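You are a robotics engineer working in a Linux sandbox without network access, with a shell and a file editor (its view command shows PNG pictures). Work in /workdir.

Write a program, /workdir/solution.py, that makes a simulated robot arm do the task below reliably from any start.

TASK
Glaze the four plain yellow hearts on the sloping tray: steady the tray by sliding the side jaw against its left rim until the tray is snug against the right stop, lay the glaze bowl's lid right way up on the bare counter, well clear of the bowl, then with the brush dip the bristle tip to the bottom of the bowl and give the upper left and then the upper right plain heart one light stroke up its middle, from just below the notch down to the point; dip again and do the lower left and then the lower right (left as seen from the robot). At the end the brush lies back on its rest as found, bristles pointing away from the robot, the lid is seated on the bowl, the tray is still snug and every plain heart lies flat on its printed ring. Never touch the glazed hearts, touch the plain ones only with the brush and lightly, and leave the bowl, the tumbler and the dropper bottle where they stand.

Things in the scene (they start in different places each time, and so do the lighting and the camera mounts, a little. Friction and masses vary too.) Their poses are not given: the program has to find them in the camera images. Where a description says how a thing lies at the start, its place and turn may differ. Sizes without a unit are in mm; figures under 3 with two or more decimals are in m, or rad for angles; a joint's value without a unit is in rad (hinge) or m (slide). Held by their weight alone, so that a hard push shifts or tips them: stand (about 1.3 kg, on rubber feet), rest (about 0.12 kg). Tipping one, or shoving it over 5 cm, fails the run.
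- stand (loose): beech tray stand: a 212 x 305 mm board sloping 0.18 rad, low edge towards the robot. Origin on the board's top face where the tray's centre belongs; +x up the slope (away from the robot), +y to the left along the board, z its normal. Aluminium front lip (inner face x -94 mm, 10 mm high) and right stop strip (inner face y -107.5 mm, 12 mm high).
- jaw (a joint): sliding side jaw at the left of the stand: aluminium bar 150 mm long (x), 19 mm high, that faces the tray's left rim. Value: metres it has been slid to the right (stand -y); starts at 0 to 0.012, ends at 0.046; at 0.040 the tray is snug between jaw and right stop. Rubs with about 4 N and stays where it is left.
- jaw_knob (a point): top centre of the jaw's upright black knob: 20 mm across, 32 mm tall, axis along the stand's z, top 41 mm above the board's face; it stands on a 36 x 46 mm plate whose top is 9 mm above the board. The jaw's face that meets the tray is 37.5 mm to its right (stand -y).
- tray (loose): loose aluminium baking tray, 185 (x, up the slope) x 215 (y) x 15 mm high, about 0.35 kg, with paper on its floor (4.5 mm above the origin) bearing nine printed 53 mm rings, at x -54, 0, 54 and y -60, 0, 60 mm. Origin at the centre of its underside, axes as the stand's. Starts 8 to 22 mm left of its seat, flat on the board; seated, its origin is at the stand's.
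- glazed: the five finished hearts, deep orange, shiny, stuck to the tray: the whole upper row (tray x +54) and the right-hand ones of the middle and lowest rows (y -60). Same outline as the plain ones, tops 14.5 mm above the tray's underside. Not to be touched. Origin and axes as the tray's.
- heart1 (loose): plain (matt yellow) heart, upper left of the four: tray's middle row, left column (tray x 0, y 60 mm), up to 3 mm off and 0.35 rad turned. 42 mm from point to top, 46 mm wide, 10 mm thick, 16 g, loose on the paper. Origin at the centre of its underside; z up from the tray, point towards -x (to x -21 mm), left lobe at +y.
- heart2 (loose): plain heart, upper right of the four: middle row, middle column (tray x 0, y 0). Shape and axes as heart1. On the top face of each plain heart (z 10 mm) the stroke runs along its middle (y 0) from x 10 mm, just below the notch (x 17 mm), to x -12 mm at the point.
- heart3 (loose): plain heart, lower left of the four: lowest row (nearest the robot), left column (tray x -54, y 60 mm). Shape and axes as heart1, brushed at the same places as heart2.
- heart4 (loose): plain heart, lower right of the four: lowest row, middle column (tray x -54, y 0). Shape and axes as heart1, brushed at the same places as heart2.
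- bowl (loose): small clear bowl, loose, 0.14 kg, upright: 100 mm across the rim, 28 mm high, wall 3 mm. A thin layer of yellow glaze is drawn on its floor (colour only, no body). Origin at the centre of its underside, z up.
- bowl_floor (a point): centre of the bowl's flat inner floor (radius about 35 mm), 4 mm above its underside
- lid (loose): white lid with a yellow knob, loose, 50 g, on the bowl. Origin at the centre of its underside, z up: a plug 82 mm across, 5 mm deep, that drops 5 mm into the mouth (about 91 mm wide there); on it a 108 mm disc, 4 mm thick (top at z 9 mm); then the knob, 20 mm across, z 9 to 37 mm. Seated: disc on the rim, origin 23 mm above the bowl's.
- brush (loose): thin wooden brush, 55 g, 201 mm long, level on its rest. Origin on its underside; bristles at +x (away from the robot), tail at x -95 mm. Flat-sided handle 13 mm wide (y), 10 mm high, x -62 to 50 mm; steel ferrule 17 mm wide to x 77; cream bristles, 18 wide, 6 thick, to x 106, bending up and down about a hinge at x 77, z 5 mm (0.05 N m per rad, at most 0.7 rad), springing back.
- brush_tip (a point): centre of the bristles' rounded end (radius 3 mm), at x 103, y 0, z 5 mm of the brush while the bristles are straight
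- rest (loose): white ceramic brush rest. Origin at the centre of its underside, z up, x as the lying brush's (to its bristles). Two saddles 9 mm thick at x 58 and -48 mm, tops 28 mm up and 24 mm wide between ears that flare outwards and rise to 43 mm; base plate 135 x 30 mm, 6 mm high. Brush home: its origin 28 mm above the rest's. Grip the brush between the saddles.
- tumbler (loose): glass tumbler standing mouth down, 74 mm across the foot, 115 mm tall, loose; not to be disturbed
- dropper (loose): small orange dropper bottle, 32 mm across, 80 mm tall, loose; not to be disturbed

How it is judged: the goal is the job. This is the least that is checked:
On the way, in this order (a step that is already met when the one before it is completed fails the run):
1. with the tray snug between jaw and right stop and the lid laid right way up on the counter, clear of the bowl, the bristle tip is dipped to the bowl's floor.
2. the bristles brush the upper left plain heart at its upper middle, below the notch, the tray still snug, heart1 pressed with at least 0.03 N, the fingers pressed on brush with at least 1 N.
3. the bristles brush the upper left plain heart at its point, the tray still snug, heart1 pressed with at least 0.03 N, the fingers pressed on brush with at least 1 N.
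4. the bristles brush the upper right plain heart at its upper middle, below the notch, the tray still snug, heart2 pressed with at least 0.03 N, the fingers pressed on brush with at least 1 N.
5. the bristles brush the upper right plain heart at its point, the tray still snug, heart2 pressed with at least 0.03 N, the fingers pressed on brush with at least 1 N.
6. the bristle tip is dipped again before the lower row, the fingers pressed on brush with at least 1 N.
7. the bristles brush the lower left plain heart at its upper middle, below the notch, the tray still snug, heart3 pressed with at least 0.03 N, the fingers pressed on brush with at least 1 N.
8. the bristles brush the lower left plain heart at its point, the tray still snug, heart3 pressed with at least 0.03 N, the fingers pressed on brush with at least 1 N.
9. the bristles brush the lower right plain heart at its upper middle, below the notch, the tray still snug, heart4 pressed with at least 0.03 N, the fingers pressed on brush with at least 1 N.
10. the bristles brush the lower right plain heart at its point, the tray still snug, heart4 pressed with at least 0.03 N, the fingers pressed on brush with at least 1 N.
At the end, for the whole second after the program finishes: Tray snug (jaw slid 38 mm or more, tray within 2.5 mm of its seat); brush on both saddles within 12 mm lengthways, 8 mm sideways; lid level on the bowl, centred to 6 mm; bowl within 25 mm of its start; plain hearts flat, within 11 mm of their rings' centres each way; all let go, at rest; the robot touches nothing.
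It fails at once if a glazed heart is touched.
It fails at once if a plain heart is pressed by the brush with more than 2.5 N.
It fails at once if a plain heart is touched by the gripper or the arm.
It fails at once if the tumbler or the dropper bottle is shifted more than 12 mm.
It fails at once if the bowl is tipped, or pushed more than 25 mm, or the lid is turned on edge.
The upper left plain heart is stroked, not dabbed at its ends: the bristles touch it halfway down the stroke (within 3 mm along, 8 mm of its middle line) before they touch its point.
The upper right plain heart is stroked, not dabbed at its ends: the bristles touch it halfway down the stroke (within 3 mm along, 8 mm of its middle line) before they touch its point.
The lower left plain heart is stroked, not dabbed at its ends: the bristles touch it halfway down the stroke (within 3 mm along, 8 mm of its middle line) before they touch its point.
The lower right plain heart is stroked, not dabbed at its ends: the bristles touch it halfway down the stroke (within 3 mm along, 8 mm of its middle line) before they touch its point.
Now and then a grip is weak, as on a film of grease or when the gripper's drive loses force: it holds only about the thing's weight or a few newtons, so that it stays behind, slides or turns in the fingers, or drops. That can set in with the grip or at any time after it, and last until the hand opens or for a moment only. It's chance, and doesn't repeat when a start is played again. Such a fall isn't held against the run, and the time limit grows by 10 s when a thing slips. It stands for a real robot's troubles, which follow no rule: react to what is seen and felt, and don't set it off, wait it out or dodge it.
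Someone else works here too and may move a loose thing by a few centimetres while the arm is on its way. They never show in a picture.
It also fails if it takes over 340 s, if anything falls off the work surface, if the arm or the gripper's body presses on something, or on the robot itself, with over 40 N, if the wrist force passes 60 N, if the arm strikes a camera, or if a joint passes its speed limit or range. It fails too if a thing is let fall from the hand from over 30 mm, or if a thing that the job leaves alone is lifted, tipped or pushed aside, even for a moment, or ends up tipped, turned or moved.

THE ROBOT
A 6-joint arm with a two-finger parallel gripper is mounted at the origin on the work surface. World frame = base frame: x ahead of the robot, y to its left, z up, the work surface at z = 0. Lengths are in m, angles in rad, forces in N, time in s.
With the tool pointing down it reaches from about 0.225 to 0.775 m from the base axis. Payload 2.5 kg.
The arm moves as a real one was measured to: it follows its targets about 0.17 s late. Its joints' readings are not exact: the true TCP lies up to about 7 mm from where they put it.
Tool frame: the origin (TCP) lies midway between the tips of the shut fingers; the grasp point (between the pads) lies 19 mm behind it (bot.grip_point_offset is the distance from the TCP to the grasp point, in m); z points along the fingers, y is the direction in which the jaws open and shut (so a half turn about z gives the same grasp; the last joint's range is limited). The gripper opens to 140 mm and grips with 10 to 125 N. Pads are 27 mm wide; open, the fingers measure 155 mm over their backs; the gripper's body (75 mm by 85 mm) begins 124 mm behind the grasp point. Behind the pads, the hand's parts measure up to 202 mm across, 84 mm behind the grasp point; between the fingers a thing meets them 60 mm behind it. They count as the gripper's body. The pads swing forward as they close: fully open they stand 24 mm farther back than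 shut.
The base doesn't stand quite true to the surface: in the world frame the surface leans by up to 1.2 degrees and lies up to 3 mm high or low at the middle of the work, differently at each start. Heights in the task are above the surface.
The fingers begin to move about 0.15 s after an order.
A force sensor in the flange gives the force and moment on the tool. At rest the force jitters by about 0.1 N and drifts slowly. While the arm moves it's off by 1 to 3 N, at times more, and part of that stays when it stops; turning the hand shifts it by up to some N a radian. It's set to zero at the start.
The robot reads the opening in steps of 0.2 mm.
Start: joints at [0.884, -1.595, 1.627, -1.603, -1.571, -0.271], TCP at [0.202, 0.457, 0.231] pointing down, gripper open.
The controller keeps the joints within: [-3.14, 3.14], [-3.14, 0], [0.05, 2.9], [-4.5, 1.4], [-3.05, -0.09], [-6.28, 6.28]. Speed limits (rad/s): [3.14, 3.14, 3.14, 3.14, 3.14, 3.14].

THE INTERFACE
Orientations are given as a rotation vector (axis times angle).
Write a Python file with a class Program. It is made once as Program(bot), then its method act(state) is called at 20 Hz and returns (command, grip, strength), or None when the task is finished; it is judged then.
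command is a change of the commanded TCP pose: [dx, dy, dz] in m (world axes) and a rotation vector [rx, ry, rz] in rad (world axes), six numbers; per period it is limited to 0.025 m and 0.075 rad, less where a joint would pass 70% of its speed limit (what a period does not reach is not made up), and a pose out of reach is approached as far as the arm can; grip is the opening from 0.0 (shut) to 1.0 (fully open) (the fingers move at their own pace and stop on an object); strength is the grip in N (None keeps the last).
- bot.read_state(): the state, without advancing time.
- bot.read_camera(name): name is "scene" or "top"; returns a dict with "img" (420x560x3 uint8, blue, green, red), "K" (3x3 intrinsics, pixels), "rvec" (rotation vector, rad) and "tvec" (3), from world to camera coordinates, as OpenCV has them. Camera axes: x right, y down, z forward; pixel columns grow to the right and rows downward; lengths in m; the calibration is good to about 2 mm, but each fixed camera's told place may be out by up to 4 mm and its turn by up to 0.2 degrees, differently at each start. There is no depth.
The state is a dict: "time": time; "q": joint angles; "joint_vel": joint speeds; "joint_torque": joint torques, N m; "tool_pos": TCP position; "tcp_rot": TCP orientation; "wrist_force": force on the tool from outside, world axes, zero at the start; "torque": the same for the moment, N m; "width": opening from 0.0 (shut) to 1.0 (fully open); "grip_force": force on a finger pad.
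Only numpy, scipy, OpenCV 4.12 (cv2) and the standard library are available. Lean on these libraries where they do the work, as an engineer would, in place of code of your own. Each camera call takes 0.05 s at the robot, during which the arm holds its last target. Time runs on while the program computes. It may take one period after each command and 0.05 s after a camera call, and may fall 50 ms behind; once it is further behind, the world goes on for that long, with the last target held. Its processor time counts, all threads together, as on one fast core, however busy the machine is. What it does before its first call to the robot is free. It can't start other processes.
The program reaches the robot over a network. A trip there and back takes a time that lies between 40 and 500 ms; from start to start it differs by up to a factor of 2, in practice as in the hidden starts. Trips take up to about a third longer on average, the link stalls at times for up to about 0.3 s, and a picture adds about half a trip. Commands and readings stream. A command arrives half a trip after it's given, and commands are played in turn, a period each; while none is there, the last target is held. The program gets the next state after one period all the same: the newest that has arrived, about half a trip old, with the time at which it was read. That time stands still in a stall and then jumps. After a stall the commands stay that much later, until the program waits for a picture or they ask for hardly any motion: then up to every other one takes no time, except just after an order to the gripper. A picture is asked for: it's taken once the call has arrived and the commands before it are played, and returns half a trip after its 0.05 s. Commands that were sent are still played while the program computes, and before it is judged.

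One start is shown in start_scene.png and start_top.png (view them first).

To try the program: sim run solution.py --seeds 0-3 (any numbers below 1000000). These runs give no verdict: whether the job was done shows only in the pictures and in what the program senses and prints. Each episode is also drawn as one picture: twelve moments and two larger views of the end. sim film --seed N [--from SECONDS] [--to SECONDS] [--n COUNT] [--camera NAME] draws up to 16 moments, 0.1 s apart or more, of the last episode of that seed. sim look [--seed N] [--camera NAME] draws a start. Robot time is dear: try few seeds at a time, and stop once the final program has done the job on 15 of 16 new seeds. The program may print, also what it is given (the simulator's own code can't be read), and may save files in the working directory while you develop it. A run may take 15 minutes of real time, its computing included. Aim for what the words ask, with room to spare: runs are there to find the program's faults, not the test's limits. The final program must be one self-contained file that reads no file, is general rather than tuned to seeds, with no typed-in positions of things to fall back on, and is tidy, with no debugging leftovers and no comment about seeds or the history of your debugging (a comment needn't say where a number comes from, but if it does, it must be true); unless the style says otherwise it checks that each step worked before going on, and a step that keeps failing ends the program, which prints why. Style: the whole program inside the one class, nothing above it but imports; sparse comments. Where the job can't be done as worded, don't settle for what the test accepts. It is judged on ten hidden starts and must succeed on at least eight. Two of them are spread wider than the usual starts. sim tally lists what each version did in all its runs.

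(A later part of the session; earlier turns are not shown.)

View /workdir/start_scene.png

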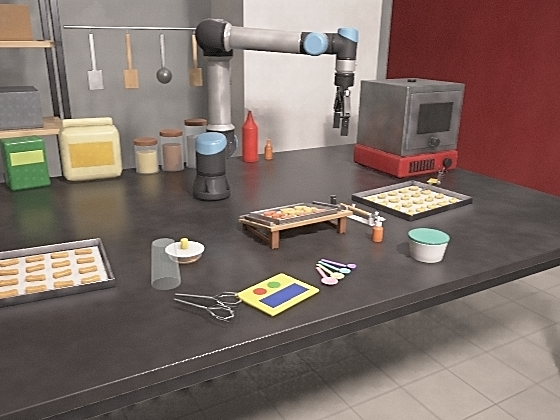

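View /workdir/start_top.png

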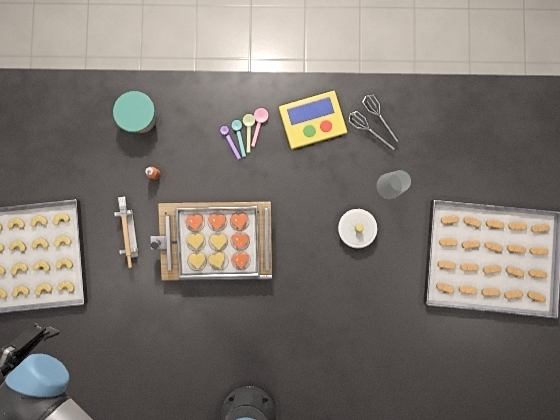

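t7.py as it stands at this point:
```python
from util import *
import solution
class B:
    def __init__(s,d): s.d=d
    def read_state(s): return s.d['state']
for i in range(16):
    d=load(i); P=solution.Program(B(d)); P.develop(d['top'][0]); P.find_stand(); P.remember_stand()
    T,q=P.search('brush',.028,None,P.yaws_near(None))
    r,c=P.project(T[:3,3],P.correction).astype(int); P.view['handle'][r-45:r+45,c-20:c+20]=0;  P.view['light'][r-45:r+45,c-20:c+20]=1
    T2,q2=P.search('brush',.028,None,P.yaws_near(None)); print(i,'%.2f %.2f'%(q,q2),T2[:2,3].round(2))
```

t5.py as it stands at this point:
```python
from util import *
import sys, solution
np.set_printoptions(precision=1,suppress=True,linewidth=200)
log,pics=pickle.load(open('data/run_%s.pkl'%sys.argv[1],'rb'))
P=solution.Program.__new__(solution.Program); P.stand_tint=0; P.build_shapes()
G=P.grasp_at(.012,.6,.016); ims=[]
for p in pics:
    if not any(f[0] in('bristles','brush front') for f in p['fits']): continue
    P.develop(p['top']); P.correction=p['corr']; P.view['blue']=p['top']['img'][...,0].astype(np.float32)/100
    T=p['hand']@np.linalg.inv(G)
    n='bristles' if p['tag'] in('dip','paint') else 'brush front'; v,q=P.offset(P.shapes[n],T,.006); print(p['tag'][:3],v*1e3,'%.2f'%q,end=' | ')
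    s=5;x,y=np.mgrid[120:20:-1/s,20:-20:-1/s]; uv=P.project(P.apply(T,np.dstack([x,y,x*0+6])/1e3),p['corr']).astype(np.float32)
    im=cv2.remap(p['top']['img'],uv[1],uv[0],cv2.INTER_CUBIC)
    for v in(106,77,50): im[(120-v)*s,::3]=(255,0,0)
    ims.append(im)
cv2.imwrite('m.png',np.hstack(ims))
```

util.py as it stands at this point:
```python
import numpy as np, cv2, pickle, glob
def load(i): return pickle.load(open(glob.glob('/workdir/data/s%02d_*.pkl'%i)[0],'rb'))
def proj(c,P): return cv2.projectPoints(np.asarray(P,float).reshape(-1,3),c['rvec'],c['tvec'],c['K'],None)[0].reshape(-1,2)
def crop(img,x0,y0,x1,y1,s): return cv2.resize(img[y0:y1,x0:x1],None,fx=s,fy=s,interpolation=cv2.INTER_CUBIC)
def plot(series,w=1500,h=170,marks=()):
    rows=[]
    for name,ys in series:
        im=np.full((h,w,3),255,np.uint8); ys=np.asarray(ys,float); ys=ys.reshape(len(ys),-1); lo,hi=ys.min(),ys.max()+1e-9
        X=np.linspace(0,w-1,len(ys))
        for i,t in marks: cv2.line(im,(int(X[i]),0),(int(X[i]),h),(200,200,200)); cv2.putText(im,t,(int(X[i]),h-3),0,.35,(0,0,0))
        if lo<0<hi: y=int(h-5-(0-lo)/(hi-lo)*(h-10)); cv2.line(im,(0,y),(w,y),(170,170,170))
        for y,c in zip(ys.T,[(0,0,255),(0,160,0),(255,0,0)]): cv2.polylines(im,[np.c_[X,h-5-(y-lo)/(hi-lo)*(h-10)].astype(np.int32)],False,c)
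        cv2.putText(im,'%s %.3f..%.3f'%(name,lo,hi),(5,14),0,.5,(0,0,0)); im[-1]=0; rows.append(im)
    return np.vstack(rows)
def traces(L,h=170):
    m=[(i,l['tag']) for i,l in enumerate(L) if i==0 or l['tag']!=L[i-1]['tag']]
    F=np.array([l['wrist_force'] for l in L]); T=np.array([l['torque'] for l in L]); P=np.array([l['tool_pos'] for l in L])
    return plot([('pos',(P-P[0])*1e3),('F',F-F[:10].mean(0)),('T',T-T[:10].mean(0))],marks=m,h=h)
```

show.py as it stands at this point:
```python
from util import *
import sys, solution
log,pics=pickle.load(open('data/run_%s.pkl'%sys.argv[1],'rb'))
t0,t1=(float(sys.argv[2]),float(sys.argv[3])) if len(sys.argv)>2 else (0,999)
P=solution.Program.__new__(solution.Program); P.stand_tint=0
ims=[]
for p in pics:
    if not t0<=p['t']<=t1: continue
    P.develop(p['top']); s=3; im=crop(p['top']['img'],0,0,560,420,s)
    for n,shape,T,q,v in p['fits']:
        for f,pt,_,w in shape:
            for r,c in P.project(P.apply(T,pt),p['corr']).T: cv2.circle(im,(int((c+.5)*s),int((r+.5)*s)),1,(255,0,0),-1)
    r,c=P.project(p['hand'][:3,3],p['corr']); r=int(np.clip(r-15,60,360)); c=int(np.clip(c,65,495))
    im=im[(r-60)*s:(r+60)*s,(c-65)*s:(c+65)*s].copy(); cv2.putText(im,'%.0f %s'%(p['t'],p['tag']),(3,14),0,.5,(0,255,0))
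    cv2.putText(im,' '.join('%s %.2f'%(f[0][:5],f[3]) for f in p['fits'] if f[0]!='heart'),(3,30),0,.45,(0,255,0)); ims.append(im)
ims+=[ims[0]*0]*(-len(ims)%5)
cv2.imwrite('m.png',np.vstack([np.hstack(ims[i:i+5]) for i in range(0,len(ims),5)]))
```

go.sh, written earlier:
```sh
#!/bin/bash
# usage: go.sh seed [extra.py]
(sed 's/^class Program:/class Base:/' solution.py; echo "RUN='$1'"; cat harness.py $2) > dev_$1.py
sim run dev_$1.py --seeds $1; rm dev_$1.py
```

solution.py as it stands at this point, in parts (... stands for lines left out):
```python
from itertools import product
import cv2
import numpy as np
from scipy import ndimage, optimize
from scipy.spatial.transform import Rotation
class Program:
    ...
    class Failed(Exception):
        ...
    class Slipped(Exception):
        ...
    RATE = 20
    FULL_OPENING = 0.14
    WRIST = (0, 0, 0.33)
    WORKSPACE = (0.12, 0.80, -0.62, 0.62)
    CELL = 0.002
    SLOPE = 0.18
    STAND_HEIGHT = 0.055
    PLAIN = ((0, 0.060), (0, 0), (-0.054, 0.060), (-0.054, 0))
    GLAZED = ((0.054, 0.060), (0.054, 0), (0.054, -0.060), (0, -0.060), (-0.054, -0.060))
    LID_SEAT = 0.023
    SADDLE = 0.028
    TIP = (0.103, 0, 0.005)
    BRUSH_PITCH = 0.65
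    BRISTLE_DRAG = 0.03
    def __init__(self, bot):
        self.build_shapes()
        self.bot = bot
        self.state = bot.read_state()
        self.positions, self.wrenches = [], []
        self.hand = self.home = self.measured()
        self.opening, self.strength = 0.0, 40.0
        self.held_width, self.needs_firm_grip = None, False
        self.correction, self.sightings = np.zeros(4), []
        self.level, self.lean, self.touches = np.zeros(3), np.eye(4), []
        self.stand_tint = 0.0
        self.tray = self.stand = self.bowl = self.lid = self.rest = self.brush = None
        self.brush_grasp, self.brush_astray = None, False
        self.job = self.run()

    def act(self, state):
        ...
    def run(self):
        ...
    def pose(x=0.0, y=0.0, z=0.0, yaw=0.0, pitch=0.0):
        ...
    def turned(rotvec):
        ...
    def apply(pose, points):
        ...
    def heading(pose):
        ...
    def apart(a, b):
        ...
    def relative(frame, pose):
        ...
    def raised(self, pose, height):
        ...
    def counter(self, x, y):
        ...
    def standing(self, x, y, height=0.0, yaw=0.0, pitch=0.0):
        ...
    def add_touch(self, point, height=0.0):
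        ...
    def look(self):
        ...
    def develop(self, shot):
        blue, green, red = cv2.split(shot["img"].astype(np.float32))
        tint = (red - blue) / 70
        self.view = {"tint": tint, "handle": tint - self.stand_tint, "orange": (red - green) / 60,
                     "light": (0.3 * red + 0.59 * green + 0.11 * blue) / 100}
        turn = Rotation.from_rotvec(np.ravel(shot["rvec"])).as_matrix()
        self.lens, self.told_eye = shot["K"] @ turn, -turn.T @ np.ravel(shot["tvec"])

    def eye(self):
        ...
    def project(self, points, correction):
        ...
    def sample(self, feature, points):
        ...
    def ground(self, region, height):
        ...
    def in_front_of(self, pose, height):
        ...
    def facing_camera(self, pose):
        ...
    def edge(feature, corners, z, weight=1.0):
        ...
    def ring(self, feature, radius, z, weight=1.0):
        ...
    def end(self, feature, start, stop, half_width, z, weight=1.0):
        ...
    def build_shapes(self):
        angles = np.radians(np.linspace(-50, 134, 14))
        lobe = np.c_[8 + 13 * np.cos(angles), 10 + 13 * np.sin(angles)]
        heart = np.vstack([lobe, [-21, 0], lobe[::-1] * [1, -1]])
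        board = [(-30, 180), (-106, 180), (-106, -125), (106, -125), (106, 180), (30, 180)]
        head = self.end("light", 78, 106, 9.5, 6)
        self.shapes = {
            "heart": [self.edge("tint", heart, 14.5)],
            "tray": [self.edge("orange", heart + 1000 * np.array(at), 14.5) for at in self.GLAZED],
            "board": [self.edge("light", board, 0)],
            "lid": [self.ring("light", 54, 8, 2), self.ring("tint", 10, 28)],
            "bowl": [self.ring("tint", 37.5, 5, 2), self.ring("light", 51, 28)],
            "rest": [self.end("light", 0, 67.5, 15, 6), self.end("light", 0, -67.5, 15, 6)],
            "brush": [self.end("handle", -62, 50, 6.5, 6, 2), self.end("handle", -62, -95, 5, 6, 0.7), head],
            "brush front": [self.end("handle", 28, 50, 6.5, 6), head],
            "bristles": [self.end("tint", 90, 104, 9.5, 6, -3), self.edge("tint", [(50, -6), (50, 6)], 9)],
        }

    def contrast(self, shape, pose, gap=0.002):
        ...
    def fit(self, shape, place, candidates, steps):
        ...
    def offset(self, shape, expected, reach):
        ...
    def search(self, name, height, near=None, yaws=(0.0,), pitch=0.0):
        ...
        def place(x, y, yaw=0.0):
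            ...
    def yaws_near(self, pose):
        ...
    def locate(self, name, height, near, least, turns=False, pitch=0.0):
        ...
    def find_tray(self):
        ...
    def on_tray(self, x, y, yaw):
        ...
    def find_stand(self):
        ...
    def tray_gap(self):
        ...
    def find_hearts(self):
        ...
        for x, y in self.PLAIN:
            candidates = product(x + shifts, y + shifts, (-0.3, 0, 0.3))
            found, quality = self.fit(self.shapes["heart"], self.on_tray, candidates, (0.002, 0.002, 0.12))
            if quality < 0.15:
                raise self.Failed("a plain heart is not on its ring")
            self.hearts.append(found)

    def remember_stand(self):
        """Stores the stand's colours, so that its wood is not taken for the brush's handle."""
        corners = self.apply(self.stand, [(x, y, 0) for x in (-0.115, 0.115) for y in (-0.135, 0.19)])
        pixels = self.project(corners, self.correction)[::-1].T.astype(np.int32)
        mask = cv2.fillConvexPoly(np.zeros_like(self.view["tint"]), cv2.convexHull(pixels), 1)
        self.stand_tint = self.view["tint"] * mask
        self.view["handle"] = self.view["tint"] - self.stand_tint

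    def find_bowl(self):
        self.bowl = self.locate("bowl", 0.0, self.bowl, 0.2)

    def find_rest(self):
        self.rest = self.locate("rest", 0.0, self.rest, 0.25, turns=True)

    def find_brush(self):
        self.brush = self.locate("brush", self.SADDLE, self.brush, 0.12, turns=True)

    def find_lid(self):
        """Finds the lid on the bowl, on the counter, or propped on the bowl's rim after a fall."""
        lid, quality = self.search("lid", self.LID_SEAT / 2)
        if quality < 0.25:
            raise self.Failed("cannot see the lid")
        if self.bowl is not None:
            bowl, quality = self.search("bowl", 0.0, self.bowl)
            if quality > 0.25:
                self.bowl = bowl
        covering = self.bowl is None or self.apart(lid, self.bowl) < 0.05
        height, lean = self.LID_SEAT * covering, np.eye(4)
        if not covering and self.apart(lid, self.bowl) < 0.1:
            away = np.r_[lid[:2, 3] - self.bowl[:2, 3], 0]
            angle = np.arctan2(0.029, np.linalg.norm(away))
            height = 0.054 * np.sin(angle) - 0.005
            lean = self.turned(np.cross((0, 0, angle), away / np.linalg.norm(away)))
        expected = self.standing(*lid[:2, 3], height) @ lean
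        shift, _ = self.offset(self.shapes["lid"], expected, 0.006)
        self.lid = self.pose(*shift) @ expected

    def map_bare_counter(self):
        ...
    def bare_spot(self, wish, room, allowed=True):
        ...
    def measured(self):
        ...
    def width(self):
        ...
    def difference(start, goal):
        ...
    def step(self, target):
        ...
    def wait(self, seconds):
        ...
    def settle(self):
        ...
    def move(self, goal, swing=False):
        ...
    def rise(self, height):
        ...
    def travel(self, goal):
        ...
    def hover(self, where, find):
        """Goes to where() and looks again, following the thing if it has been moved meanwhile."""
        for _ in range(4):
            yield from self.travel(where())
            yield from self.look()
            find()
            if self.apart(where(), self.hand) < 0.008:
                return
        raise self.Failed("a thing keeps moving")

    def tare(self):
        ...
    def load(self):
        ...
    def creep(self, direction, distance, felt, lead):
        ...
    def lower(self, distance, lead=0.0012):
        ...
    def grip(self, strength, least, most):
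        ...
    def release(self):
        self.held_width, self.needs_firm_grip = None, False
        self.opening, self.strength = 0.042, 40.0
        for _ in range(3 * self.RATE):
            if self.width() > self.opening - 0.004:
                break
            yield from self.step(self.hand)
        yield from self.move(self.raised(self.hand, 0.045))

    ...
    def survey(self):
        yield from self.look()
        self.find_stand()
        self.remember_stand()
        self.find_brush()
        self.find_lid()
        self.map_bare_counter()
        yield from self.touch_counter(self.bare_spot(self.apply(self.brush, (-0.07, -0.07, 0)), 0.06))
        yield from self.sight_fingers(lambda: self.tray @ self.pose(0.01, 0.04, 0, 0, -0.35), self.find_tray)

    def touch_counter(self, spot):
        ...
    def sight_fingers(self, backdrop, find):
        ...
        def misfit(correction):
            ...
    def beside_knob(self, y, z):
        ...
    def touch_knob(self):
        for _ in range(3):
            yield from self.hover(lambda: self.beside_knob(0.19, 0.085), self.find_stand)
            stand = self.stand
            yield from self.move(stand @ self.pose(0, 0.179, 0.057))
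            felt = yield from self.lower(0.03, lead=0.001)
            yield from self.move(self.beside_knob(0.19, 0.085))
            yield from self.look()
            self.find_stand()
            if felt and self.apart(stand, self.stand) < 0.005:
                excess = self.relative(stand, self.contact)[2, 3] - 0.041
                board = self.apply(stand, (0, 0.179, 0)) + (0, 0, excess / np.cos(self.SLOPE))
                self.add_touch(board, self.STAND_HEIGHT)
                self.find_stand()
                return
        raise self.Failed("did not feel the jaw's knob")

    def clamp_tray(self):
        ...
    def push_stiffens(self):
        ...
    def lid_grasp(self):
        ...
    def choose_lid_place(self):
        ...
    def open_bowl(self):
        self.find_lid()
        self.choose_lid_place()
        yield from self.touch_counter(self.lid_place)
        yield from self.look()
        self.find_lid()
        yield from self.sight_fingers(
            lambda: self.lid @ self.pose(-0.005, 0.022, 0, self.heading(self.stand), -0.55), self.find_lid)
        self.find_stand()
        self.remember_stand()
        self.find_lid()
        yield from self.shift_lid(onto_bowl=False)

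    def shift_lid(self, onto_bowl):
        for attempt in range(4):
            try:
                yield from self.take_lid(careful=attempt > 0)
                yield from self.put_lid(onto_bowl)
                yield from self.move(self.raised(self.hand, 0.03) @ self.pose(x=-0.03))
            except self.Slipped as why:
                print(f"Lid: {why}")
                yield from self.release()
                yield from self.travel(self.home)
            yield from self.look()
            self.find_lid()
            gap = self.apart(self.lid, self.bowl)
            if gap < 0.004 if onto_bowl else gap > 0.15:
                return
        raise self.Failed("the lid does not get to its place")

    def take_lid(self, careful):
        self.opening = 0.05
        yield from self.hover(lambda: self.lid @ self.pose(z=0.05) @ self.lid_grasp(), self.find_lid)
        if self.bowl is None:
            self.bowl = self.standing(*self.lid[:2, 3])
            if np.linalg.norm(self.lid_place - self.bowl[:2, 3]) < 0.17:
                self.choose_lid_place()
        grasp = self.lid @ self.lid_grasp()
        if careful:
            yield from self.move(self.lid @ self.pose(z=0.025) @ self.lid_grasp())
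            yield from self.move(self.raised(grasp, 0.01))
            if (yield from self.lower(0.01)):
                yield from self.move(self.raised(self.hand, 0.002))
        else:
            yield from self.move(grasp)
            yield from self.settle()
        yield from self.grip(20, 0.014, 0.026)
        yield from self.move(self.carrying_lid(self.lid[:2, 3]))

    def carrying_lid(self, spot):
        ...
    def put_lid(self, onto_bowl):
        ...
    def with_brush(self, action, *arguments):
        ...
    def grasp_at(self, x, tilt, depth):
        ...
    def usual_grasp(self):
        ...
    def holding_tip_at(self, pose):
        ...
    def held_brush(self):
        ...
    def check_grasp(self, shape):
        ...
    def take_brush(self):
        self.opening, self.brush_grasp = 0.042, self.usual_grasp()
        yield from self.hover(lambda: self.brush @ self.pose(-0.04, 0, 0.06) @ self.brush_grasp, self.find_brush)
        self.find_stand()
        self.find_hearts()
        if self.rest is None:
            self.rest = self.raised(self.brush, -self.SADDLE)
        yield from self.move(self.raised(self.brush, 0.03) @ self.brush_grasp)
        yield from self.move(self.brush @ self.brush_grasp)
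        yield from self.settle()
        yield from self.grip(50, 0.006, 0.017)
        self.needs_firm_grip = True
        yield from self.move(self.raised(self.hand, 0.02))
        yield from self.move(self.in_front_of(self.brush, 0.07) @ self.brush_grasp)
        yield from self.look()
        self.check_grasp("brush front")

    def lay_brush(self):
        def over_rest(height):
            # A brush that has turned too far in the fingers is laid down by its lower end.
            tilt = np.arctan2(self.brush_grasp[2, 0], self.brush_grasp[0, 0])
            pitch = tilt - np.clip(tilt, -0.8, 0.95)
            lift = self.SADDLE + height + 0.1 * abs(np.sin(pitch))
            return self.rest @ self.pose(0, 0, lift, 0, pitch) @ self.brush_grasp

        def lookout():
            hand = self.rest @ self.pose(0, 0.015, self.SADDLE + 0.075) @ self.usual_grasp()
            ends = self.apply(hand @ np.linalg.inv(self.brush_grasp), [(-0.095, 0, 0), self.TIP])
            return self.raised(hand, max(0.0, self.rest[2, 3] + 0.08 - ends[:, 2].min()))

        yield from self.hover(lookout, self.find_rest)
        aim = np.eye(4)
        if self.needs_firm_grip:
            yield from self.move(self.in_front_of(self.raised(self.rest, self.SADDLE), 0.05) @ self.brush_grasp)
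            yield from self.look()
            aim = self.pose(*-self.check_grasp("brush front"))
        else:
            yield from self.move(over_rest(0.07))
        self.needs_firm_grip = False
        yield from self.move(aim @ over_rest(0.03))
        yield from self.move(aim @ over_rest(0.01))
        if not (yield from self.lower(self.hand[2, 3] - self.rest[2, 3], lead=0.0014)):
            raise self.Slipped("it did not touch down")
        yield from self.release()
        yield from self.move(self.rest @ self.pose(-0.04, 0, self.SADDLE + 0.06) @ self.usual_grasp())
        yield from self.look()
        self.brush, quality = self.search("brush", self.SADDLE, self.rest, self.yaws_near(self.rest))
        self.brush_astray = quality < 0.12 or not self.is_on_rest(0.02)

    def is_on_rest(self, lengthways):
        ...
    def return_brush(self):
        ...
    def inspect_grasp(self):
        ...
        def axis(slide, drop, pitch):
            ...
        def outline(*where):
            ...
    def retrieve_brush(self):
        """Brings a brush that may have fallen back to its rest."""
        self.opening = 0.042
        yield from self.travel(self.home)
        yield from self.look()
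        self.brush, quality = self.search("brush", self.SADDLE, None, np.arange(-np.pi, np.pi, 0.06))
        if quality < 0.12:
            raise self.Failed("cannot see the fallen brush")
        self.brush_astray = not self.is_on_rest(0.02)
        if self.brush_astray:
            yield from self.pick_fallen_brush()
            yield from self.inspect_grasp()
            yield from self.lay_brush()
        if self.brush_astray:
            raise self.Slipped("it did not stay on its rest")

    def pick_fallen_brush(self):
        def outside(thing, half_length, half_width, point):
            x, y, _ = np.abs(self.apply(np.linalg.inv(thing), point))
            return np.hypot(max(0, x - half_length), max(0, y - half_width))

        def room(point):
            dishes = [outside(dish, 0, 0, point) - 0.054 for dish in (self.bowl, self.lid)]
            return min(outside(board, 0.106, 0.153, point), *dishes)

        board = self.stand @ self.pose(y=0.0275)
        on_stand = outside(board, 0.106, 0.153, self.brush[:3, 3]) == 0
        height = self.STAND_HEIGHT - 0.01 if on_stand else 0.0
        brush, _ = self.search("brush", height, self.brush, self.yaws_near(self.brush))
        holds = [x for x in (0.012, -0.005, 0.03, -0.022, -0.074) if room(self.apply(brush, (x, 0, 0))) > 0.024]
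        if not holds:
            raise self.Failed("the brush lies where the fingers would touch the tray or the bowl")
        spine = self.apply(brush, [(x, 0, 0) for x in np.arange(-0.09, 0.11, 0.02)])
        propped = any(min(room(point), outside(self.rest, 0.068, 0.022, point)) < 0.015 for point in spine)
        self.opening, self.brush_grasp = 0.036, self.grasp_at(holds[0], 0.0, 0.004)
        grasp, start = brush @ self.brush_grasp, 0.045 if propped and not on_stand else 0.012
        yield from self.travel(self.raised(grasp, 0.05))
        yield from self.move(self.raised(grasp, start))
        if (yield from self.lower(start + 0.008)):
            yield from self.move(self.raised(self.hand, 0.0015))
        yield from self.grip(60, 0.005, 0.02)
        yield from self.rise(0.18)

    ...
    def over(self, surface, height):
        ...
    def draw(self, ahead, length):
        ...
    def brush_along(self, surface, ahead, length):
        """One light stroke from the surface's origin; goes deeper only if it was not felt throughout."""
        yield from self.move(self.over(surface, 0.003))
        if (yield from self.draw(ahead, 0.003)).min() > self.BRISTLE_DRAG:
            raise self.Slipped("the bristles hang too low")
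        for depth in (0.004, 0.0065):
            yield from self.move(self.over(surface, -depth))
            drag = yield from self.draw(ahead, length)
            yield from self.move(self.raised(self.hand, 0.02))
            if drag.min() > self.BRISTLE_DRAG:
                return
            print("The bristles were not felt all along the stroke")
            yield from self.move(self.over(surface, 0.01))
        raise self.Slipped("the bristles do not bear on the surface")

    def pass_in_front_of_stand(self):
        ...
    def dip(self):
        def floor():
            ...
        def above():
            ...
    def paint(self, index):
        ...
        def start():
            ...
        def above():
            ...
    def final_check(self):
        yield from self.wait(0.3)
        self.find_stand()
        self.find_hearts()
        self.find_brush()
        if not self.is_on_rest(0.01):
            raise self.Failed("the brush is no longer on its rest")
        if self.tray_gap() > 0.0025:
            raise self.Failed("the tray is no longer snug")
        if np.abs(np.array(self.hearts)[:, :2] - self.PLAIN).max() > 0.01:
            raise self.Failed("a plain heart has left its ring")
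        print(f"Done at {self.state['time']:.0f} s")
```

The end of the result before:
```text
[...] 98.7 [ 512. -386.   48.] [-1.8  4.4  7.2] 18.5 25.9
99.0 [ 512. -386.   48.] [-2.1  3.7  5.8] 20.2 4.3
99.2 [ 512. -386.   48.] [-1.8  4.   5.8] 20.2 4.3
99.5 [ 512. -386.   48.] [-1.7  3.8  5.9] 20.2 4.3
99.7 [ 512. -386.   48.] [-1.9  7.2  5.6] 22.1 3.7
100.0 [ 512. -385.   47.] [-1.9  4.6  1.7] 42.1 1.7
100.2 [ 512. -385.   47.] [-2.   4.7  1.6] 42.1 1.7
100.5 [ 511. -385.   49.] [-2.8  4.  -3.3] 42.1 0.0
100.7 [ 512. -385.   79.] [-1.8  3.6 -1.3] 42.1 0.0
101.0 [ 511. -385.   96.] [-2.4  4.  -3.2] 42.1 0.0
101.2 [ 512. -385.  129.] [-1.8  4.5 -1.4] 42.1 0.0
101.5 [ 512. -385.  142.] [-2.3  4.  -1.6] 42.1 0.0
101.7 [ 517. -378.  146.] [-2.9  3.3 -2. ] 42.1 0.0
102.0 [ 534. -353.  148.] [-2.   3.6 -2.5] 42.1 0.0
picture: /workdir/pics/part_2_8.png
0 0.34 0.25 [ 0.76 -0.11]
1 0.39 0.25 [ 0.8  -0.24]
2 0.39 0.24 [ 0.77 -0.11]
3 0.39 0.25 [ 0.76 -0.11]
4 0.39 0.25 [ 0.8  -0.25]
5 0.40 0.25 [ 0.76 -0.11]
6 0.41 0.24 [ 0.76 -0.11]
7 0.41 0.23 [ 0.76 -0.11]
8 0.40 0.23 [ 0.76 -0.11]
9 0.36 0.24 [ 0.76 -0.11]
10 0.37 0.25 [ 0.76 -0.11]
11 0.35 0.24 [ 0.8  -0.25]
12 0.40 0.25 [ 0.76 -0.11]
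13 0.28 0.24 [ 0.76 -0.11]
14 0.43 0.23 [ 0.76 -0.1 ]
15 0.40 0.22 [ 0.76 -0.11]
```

```bash
cd /workdir; python3 - <<'E'
s=open('solution.py').read()
def rep(a,b):
    global s
    assert s.count(a)==1,(s.count(a),a); s=s.replace(a,b)
rep('''        tint = (red - blue) / 70
        self.view = {"tint": tint, "handle": tint - self.stand_tint, "orange": (red - green) / 60,
''','''        tint = (red - blue) / 70
        wood = np.clip(np.minimum(tint, (red - green) / 30), 0, 1.2)
        self.view = {"tint": tint, "orange": (red - green) / 60, "wood": wood,
                     "handle": np.maximum(wood - self.other_wood, 0),
''')
rep("self.stand_tint = 0.0","self.other_wood = 0.0")
a=s.index("    def remember_stand"); b=s.index("    def find_bowl")
s=s[:a]+'''    def footprint(self, pose, xs, ys):
        corners = self.apply(pose, [(x, y, 0) for x in xs for y in ys])
        pixels = self.project(corners, self.correction)[::-1].T.astype(np.int32)
        return cv2.fillConvexPoly(np.zeros(self.view["wood"].shape, np.uint8), cv2.convexHull(pixels), 1) > 0

    def ignore_wood(self, mask):
        """Stores the wood-coloured things under the mask, so that they are not taken for the brush."""
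        self.other_wood = np.where(mask, self.view["wood"], self.other_wood)
        self.view["handle"] = np.maximum(self.view["wood"] - self.other_wood, 0)

    def ignore_stand(self):
        self.ignore_wood(self.footprint(self.stand, (-0.115, 0.115), (-0.135, 0.19)))

'''+s[b:]
s=s.replace("self.remember_stand()","self.ignore_stand()")
rep('''        self.find_brush()
        self.find_lid()
''','''        self.find_brush()
        self.ignore_wood(~self.footprint(self.brush, (-0.11, 0.11), (-0.03, 0.03)))
        self.find_lid()
''')
rep('''        self.find_stand()
        self.find_hearts()
        if self.rest is None''','''        self.find_stand()
        self.find_hearts()
        if self.rest is None''')
rep('''        covering = self.bowl is None or self.apart(lid, self.bowl) < 0.05
        height, lean = self.LID_SEAT * covering, np.eye(4)
        if not covering and self.apart(lid, self.bowl) < 0.1:
            away = np.r_[lid[:2, 3] - self.bowl[:2, 3], 0]
            angle = np.arctan2(0.029, np.linalg.norm(away))
            height = 0.054 * np.sin(angle) - 0.005
            lean = self.turned(np.cross((0, 0, angle), away / np.linalg.norm(away)))
''','''        gap = 0.0 if self.bowl is None else self.apart(lid, self.bowl)
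        height, lean = np.select([gap < 0.009, gap < 0.05], [self.LID_SEAT, 0.028]), np.eye(4)
        if 0.05 <= gap < 0.1:
            angle = np.arctan2(0.029, gap)
            height = 0.054 * np.sin(angle) - 0.003
            lean = self.turned(np.cross((0, 0, angle / gap), (lid - self.bowl)[:3, 3]))
''')
rep('''        lid, quality = self.search("lid", self.LID_SEAT / 2)''','''        lid, quality = self.search("lid", self.LID_SEAT)''')
rep('''self.offset(self.shapes["lid"], expected, 0.006)''','''self.offset(self.shapes["lid"], expected, 0.01)''')
rep("        for attempt in range(4):\n","        for _ in range(4):\n")
rep("self.take_lid(careful=attempt > 0)","self.take_lid()")
rep("def take_lid(self, careful):","def take_lid(self):")
rep('''        if careful:
''','''        if 0.009 < self.apart(self.lid, self.bowl) < 0.11:
''')
rep('''                yield from self.move(self.raised(self.hand, 0.002))
        else:''','''                yield from self.move(self.raised(self.hand, 0.004))
        else:''')
rep('''                yield from self.travel(self.home)
            yield from self.look()''','''                yield from self.move(self.raised(self.carrying_lid(self.lid_place), 0.06) @ self.pose(x=-0.04))
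            yield from self.look()''')
rep("        self.opening, self.strength = 0.042, 40.0\n","        self.opening = 0.042\n")
a=s.index("        spine = "); b=s.index("        yield from self.travel(self.raised(grasp, 0.05))")
s=s[:a]+'''        self.opening, self.brush_grasp = 0.042, self.grasp_at(holds[0], 0.0, 0.004)
        grasp = brush @ self.brush_grasp
        start = 0.045 if outside(self.rest, 0.068, 0.022, grasp[:3, 3]) < 0.035 else 0.008
'''+s[b:]
rep("self.travel(self.raised(grasp, 0.05))","self.travel(self.raised(grasp, 0.07))")
rep("self.apply(brush, (x, 0, 0))) > 0.024]","self.apply(brush, (x, 0, 0))) > 0.026]")
open('solution.py','w').write(s)
E
sed -i 's/remember_stand/ignore_stand/' t4.py t7.py; sed -i 's/stand_tint/other_wood/' show.py full.py t5.py; python3 t7.py; for s in 13 11 6; do python3 t5.py $s; echo; done
```

```text
0 0.34 0.20 [ 0.76 -0.11]
1 0.39 0.20 [ 0.8  -0.24]
2 0.39 0.20 [ 0.77 -0.11]
3 0.39 0.20 [ 0.76 -0.11]
4 0.39 0.21 [ 0.76 -0.11]
5 0.40 0.20 [ 0.76 -0.11]
6 0.41 0.19 [ 0.76 -0.11]
7 0.41 0.18 [ 0.76 -0.11]
8 0.40 0.19 [ 0.76 -0.11]
9 0.36 0.20 [ 0.76 -0.11]
10 0.37 0.21 [ 0.76 -0.11]
11 0.35 0.20 [ 0.8  -0.25]
12 0.40 0.20 [ 0.76 -0.11]
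13 0.29 0.19 [ 0.76 -0.11]
14 0.43 0.19 [ 0.76 -0.1 ]
15 0.40 0.18 [ 0.76 -0.1 ]
tak [ 0.3 -1.2] 0.37 | dip [1.9 0.8] 0.31 | pai [ 0.2 -0.2] 0.24 | pai [0.7 0.3] 0.22 | dip [1.9 1.2] 0.31 | pai [ 0. -0.] 0.21 | pai [-0.2  0.2] 0.20 | lay [ 0.2 -0.7] 0.37 | 
tak [ 0.7 -3.6] 0.50 | dip [-0.3  0.7] 0.32 | pai [-0.4  0.1] 0.21 | pai [-0.1  0.1] 0.22 | dip [-0.1  0.8] 0.32 | pai [-0.7 -0.2] 0.20 | pai [-0.4  0.3] 0.19 | lay [ 0.3 -3.6] 0.48 | 
tak [ 1.1 -1.9] 0.44 | dip [0.8 0.4] 0.27 | pai [1.4 0.4] 0.19 | tak [ 0.8 -1.6] 0.43 | pai [ 0.1 -0.6] 0.19 | pai [-0.4  0.3] 0.18 | dip [1.3 0.4] 0.27 | pai [-0.2 -0.3] 0.18 | pai [-0.4  0.2] 0.18 | lay [ 0.9 -1.6] 0.46 |
```

```bash
cd /workdir; python3 - <<'E'
s=open('solution.py').read()
def rep(a,b):
    global s
    assert s.count(a)==1,(s.count(a),a); s=s.replace(a,b)
rep('''        head = self.end("light", 78, 106, 9.5, 6)\n''','')
rep('''self.end("handle", -62, -95, 5, 6, 0.7), head],''','''self.end("handle", -62, -95, 5, 6, 0.7),
                      self.end("light", 78, 106, 9.5, 6, 0.6)],''')
rep('''6.5, 6), head],''','''6.5, 6), self.end("light", 78, 106, 9.5, 6)],''')
rep('self.brush, 0.12, turns','self.brush, 0.1, turns'); rep('self.brush_astray = quality < 0.12','self.brush_astray = quality < 0.1')
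open('solution.py','w').write(s)
E
python3 t7.py | awk '{printf "%s/%s ",$2,$3}'; echo
mk(){ python3 -c "import sys;open('drop_$1.py','w').write(open('drop.tmpl').read().replace('@@',sys.argv[1]))" "$2"; }
mk 10 "[(lambda s:s.tag=='put_lid' and not hasattr(s,'air') and s.apart(s.hand,s.bowl)>.032,.026,6),(lambda s:s.tag=='paint' and s.apart(s.hand,s.stand)<.11,.0135,2)]"
mk 9 "[(lambda s:s.tag=='take_brush' and s.hand[2,3]>.06,.017,6),(lambda s:s.tag=='put_lid' and hasattr(s,'air') and s.apart(s.hand,s.bowl)<.02,.026,6)]"
for s in 9 10; do ./go.sh $s drop_$s.py > out_$s.txt 2>&1 & done; wait; cat out_{9,10}.txt | grep -v 'check b'
```

```text
0.30/0.15 0.35/0.15 0.35/0.15 0.34/0.14 0.34/0.15 0.35/0.15 0.37/0.14 0.36/0.13 0.36/0.14 0.32/0.14 0.32/0.15 0.31/0.15 0.35/0.15 0.27/0.14 0.38/0.14 0.34/0.13 
seed 9: ran (215.39 s, 4.28 s of it while the program computed)
  peaks (forces smoothed over 0.04 s; joint_speed as a share of its limit): {'wrist_N': 21.81, 'joint_speed': 0.51}
  printed:
     12.5 touch_counter lowered 17.3 True
     15.6 corr [-1.2 -0.1 -0.1 -0.1] level [ 3.6 -1.5  3.6]
     29.3 touch_knob lowered 17.3 True
     44.1 gap 0.7 stand moved [0.1 0. ]
     56.4 touch_counter lowered 15.2 True
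     59.8 corr [-1.5 -1.8  9.4 -4. ] level [  9.2 -10.8  -4.5]
     71.7 put_lid lowered 11.6 True
     78.9 hearts [ -0.2   0.2 -19.    1.7   2.8  -7.6   0.9  -0.9  -8.4   1.7   2.8  16.1]
     82.4 INJECT take_brush [449.9 354.1  67.5]
    Brush: the grip went weak
     90.9 hearts [ -0.3   0.  -19.2   1.6   2.7  -7.2   0.9  -1.   -7.3   1.7   2.7  16.1]
    110.8 dip air [-0.6 -5.5] drag [1239.   722.2] pad mN [1042.2 1013.3  943.9 1008.9]
    Brush: it has moved in the fingers
    118.4 grasp [ 21.5  -0.  -10. ] tilt 0.54
    128.1 lay_brush lowered 8.1 True
    131.5 hearts [ -0.3   0.  -19.    1.8   2.7  -7.6   1.1  -1.3  -6.1   1.5   2.4  15.7]
    Brush: it has moved in the fingers
    142.8 grasp [18.9 -0.  -9. ] tilt 0.58
    152.9 lay_brush lowered 8.6 True
    156.2 hearts [ -0.3   0.2 -18.7   1.7   2.6  -6.9   1.1  -0.9  -7.4   1.5   2.6  16.9]
    Brush: it has moved in the fingers
    167.8 grasp [19.9  0.  -9. ] tilt 0.58
    177.9 lay_brush lowered 8.6 True
    181.1 hearts [ -0.2   0.1 -19.    1.7   2.7  -8.2   1.1  -0.8  -8.8   1.7   2.7  16.2]
    Brush: it has moved in the fingers
    192.1 grasp [21.2 -0.  -8.9] tilt 0.58
    201.9 lay_brush lowered 8.6 True
    205.1 hearts [ -0.2   0.  -18.8   1.8   2.6  -7.4   1.3  -1.1  -7.3   1.8   2.4  18. ]
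    Brush: it has moved in the fingers
    Stopped at 214 s: the brush keeps slipping
seed 9 drawn, picture: /workdir/pics/film_37_9.png
1 run
seed 10: ran (222.67 s, 2.52 s of it while the program computed)
  peaks (forces smoothed over 0.04 s; joint_speed as a share of its limit): {'wrist_N': 23.08, 'joint_speed': 0.48}
  printed:
      9.2 touch_counter lowered 9.9 True
     12.5 corr [2.7 1.6 0.2 0.1] level [ 9.2 -2.8 10.5]
     26.2 touch_knob lowered 18.0 True
     41.3 gap 0.7 stand moved [ 0. -0.]
     54.6 touch_counter lowered 19.5 True
     57.7 corr [ 2.7  0.3 10.3 -7.2] level [ 12.2 -10.9  10.5]
     62.4 INJECT put_lid [ 480.  -280.5   71.5]
    Lid: it left the fingers
     76.5 put_lid lowered 11.1 True
     83.5 hearts [  2.5   2.    3.    1.    1.7 -14.3   0.8  -2.4 -10.8   1.7  -1.4   0.1]
    101.0 dip air [-0.3  0.9] drag [85.9 83.3] pad mN [61.8 63.3 63.5 65.8]
    102.8 INJECT paint [ 503.  -118.6  180. ]
    Brush: the grip went weak
    105.8 grasp [ 6.   0.  16.2] tilt 0.65
    117.2 lay_brush lowered 13.2 True
    120.2 hearts [  2.4   2.    3.3   1.1   1.6 -14.1   0.7  -2.3 -10.    1.8  -1.4   0.2]
    Brush: the fingers got no firm hold
    132.2 hearts [  2.5   2.    3.1   1.1   1.7 -14.4   0.9  -2.2 -14.    1.6  -1.4  -0.7]
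    148.1 paint air [ 3.9 -2.7] drag [93.6 58.3] pad mN [50.  48.8 52.9 55.3]
    157.7 paint air [ 4.9 -3.1] drag [85.1 59. ] pad mN [-33.8 -35.3 -34.4 -31.2]
    167.3 dip air [ 7.1 -3.8] drag [90.1 79.7] pad mN [63.  64.5 64.2 65.9]
    179.1 paint air [0.2 6.3] drag [78.9 45.6] pad mN [-36.6 -38.3 -37.9 -34.1]
    188.6 paint air [ 3.5 -4.4] drag [91.2 52.5] pad mN [-38.3 -39.1 -36.4 -33. ]
    200.3 lay_brush lowered 9.8 True
    218.2 put_lid lowered 10.0 True
    220.2 lid off 0.5 brush [-0.4  1. ]
    221.0 hearts [  2.3   1.9   3.6   1.2   1.9 -15.1   0.8  -2.2 -10.4   1.7  -1.3  -0.8]
    Done at 221 s
    221.0 gap 0.5 {'tray': 0.27, 'board': 0.59, 'brush': 0.23, 'lid': 0.47, 'fingers': 0.78, 'bowl': 0.13, 'heart': 0.27, 'brush front': 0.5, 'bristles': 0.18, 'rest': 0.63}
seed 10 drawn, picture: /workdir/pics/film_38_10.png
1 run
```

```bash
cd /workdir; python3 -c "
from util import *
log,pics=pickle.load(open('data/run_9.pkl','rb'))
for t in (82,100,140,165): print([(round(l['width']*140,1),round(l['grip_force'],1)) for l in log if l['time']>t][0])
"; python3 show.py 9 76 145
```

View /workdir/m.png

```text
(10.8, 51.0)
(8.0, 50.1)
(8.0, 50.2)
(8.0, 50.3)
```

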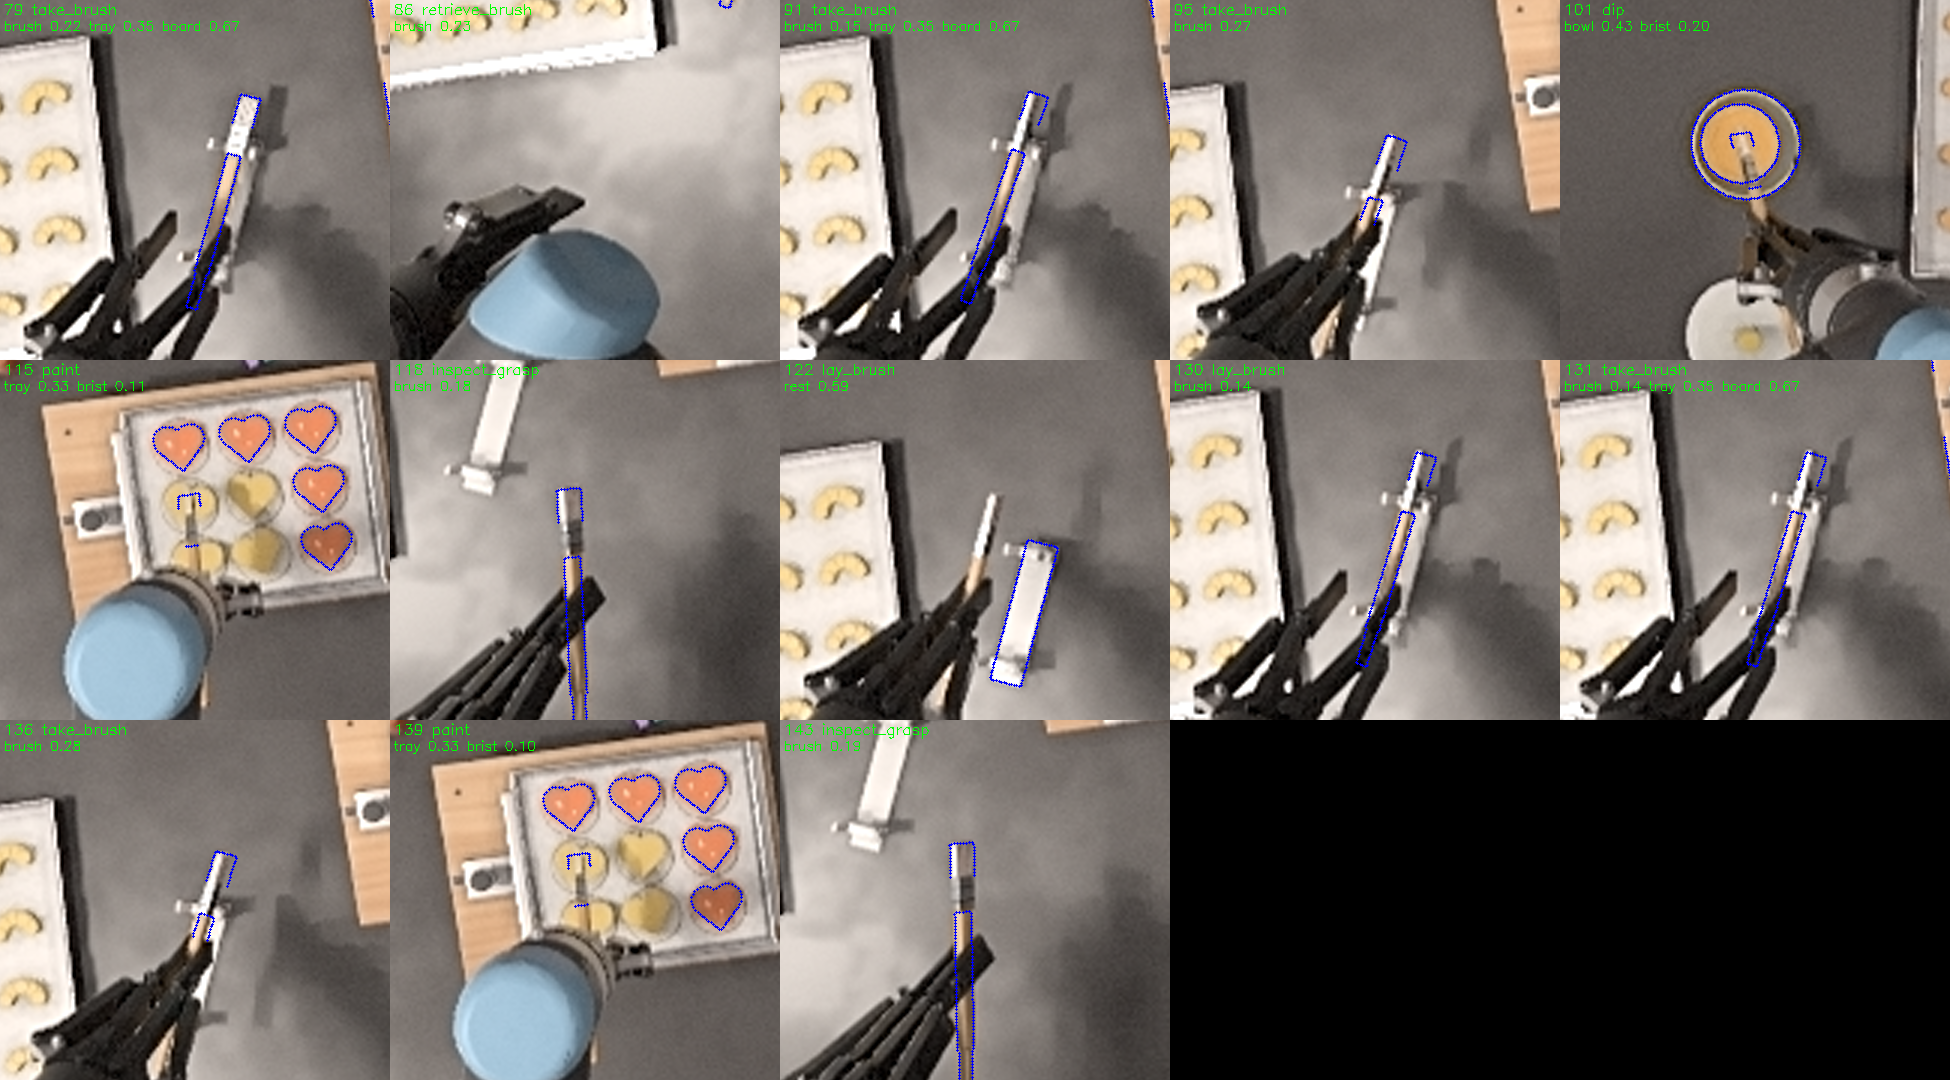

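```bash
cd /workdir; python3 - <<'E'
s=open('solution.py').read()
def rep(a,b):
    global s
    assert s.count(a)==1,(s.count(a),a); s=s.replace(a,b)
rep('''        yield from self.move(self.raised(self.hand, 0.02))
        yield from self.move(self.in_front_of(self.brush, 0.07) @ self.brush_grasp)
''','''        yield from self.move(self.raised(self.hand, 0.02))
        if self.held_width < 0.0094:
            yield from self.tip_brush_flat()
            raise self.Slipped("it lay on its narrow side")
        yield from self.move(self.in_front_of(self.brush, 0.07) @ self.brush_grasp)
''')
rep('''    def lay_brush(self):''','''    def tip_brush_flat(self):
        """Lets go of the brush at a slant just over the saddles, leaning to the freer side."""
        def room(side):
            distances = np.linalg.norm(self.cells - self.apply(self.rest, (-0.05, 0.1 * side, 0)), axis=2)
            return self.clearance.flat[distances.argmin()]

        slant = self.turned((-0.75 * max((-1, 1), key=room), 0, 0))
        hand = self.rest @ self.pose(z=self.SADDLE + 0.014) @ slant @ self.pose(z=-0.005) @ self.brush_grasp
        yield from self.move(self.raised(hand, 0.03))
        yield from self.move(hand)
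        yield from self.settle()
        self.held_width, self.needs_firm_grip, self.opening = None, False, 0.026
        yield from self.wait(1.0)
        yield from self.move(self.hand @ self.pose(z=0.05))

    def lay_brush(self):''')
rep('''            if drag.min() > self.BRISTLE_DRAG:
                return''','''            if drag.max() > 10 * self.BRISTLE_DRAG:
                raise self.Slipped("it bears down too hard")
            if drag.min() > self.BRISTLE_DRAG:
                return''')
rep('''self.brush @ self.pose(-0.04, 0, 0.06) @ self.brush_grasp, self.find_brush)''','''self.brush @ self.pose(-0.04, 0.015, 0.06) @ self.brush_grasp, self.find_brush)''')
rep('''self.rest @ self.pose(-0.04, 0, self.SADDLE + 0.06)''','''self.rest @ self.pose(-0.04, 0.015, self.SADDLE + 0.06)''')
open('solution.py','w').write(s)
E
mk(){ python3 -c "import sys;open('drop_$1.py','w').write(open('drop.tmpl').read().replace('@@',sys.argv[1]))" "$2"; }
mk 12 "[(lambda s:s.tag=='put_lid' and not hasattr(s,'air') and s.apart(s.hand,s.bowl)>.012,.026,6),(lambda s:s.tag=='lay_brush' and s.apart(s.hand,s.rest)<.03,.017,6)]"
for s in 9 12; do ./go.sh $s drop_$s.py > out_$s.txt 2>&1 & done; wait; cat out_{9,12}.txt | grep -v 'check b'
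```

```text
seed 9: ran (314.69 s, 3.73 s of it while the program computed)
  peaks (forces smoothed over 0.04 s; joint_speed as a share of its limit): {'wrist_N': 58.0, 'joint_speed': 0.45}
  printed:
     12.7 touch_counter lowered 17.4 True
     15.7 corr [-1.2 -0.1 -0.1 -0.1] level [ 3.5 -1.5  3.6]
     29.4 touch_knob lowered 17.2 True
     44.2 gap 0.6 stand moved [-0.   0.1]
     56.5 touch_counter lowered 15.2 True
     60.0 corr [-1.5 -1.8  9.3 -4.3] level [  9.1 -10.6  -4.6]
     71.9 put_lid lowered 11.5 True
     80.5 hearts [ -0.2   0.  -19.    1.7   2.5  -7.8   1.   -0.8  -8.6   1.7   2.6  13.4]
     85.4 INJECT take_brush [449.7 352.8  67.4]
    Brush: the grip went weak
    102.3 pick_fallen_brush lowered 10.4 True
    107.6 grasp [12.1  0.   1.4] tilt -0.02
    121.6 lay_brush lowered 11.1 True
    126.6 hearts [ -0.2   0.2 -19.1   1.8   2.6  -8.1   1.3  -0.8  -8.1   1.5   2.6  14.2]
    153.8 dip air [-1.4  4.7] drag [84.2 87. ] pad mN [60.2 61.2 64.4 65.1]
    174.4 paint air [ 0.9 -9. ] drag [85.4 51.6] pad mN [-27.9 -30.  -27.8 -25.4]
    192.4 paint air [ 0.9 -2.9] drag [94.6 64.3] pad mN [-27.8 -29.7 -25.4 -22.8]
    211.0 dip air [ 7.  -2.9] drag [91.7 83.7] pad mN [62.  62.4 65.5 65.6]
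    231.7 paint air [ 0.7 -3.1] drag [89.9 63.2] pad mN [-27.1 -28.4 -25.6 -24.4]
    249.6 paint air [0.3 5. ] drag [77.7 63.2] pad mN [-27.  -27.9 -17.2 -17.4]
    265.4 lay_brush lowered 9.9 True
    283.6 INJECT put_lid [ 420.1 -340.9   73.7]
    289.5 put_lid lowered 0.1 True
    302.1 take_lid lowered 10.0 False
    310.2 put_lid lowered 5.6 True
    312.2 lid off 1.1 brush [-0.2 -1.4]
    313.0 hearts [ -0.4   0.1 -18.7   1.6   2.6  -7.5   1.2  -1.1  -7.7   1.6   2.5  17.2]
    Done at 313 s
    313.0 gap 0.4 {'tray': 0.32, 'board': 0.63, 'brush': 0.21, 'lid': 0.45, 'fingers': 0.82, 'bowl': 0.13, 'heart': 0.31, 'rest': 0.58, 'brush front': 0.48, 'bristles': 0.2}
seed 9 drawn, picture: /workdir/pics/film_40_9.png
1 run
seed 12: ran (246.38 s, 2.98 s of it while the program computed)
  peaks (forces smoothed over 0.04 s; joint_speed as a share of its limit): {'wrist_N': 21.83, 'joint_speed': 0.48}
  printed:
     14.2 touch_counter lowered 22.3 True
     17.1 corr [ 2.7 -0.9  0.1  0.3] level [-0.6  0.2 -0.7]
     27.4 touch_knob lowered 12.0 True
     42.2 gap 0.4 stand moved [0.1 0.1]
     56.1 touch_counter lowered 21.2 True
     59.2 corr [ 2.5 -2.6 11.5 -4.8] level [-4.2 16.7 -7.1]
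     63.6 INJECT put_lid [ 569.2 -279.7   74.8]
    Lid: it left the fingers
     75.7 take_lid lowered 10.0 False
     84.1 put_lid lowered 11.5 True
     91.0 hearts [  2.   -2.7 -15.1  -1.   -0.7  -2.1   2.5  -1.3   7.    2.6   2.5 -15.3]
    108.5 dip air [-1.2  7.9] drag [85.6 84.4] pad mN [55.9 57.1 57.2 59.1]
    120.5 paint air [5.7 4.2] drag [67.9 69.1] pad mN [-27.9 -29.9 -29.  -26.1]
    130.0 paint air [7.4 8.3] drag [85.5 60.8] pad mN [-27.9 -29.4 -27.2 -23.6]
    140.0 dip air [-9.2 -4.7] drag [76.  65.6] pad mN [58.  58.3 59.  60.3]
    152.1 paint air [2.3 4.7] drag [67.4 45.9] pad mN [-26.6 -27.2 -22.5 -20. ]
    161.6 paint air [-3.6 -3.4] drag [66.3 55.2] pad mN [-27.8 -29.7 -28.9 -26.1]
    163.7 INJECT lay_brush [484.9 383.3 180. ]
    Brush: the grip went weak
    190.2 pick_fallen_brush lowered 41.4 True
    194.1 grasp [  9.9   0.  -18.5] tilt 0.00
    197.7 MOVED rest [ 5.4 18.7] lay_brush
    207.2 lay_brush lowered 13.2 True
    210.6 hearts [  1.7  -2.9 -14.7  -1.1  -0.7  -3.6   2.2  -1.8   7.5   2.2   2.  -15.2]
    224.1 lay_brush lowered 9.8 True
    241.9 put_lid lowered 10.0 True
    243.9 lid off 0.9 brush [-0.1 -0.6]
    244.7 hearts [  2.1  -2.6 -15.2  -1.   -0.9  -1.4   2.4  -1.4   6.8   2.3   2.3 -15.2]
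    Done at 245 s
    244.7 gap 0.6 {'tray': 0.32, 'board': 0.58, 'brush': 0.3, 'lid': 0.39, 'fingers': 0.74, 'bowl': 0.13, 'heart': 0.29, 'brush front': 0.51, 'bristles': 0.21, 'rest': 0.7}
seed 12 drawn, picture: /workdir/pics/film_39_12.png
1 run
```

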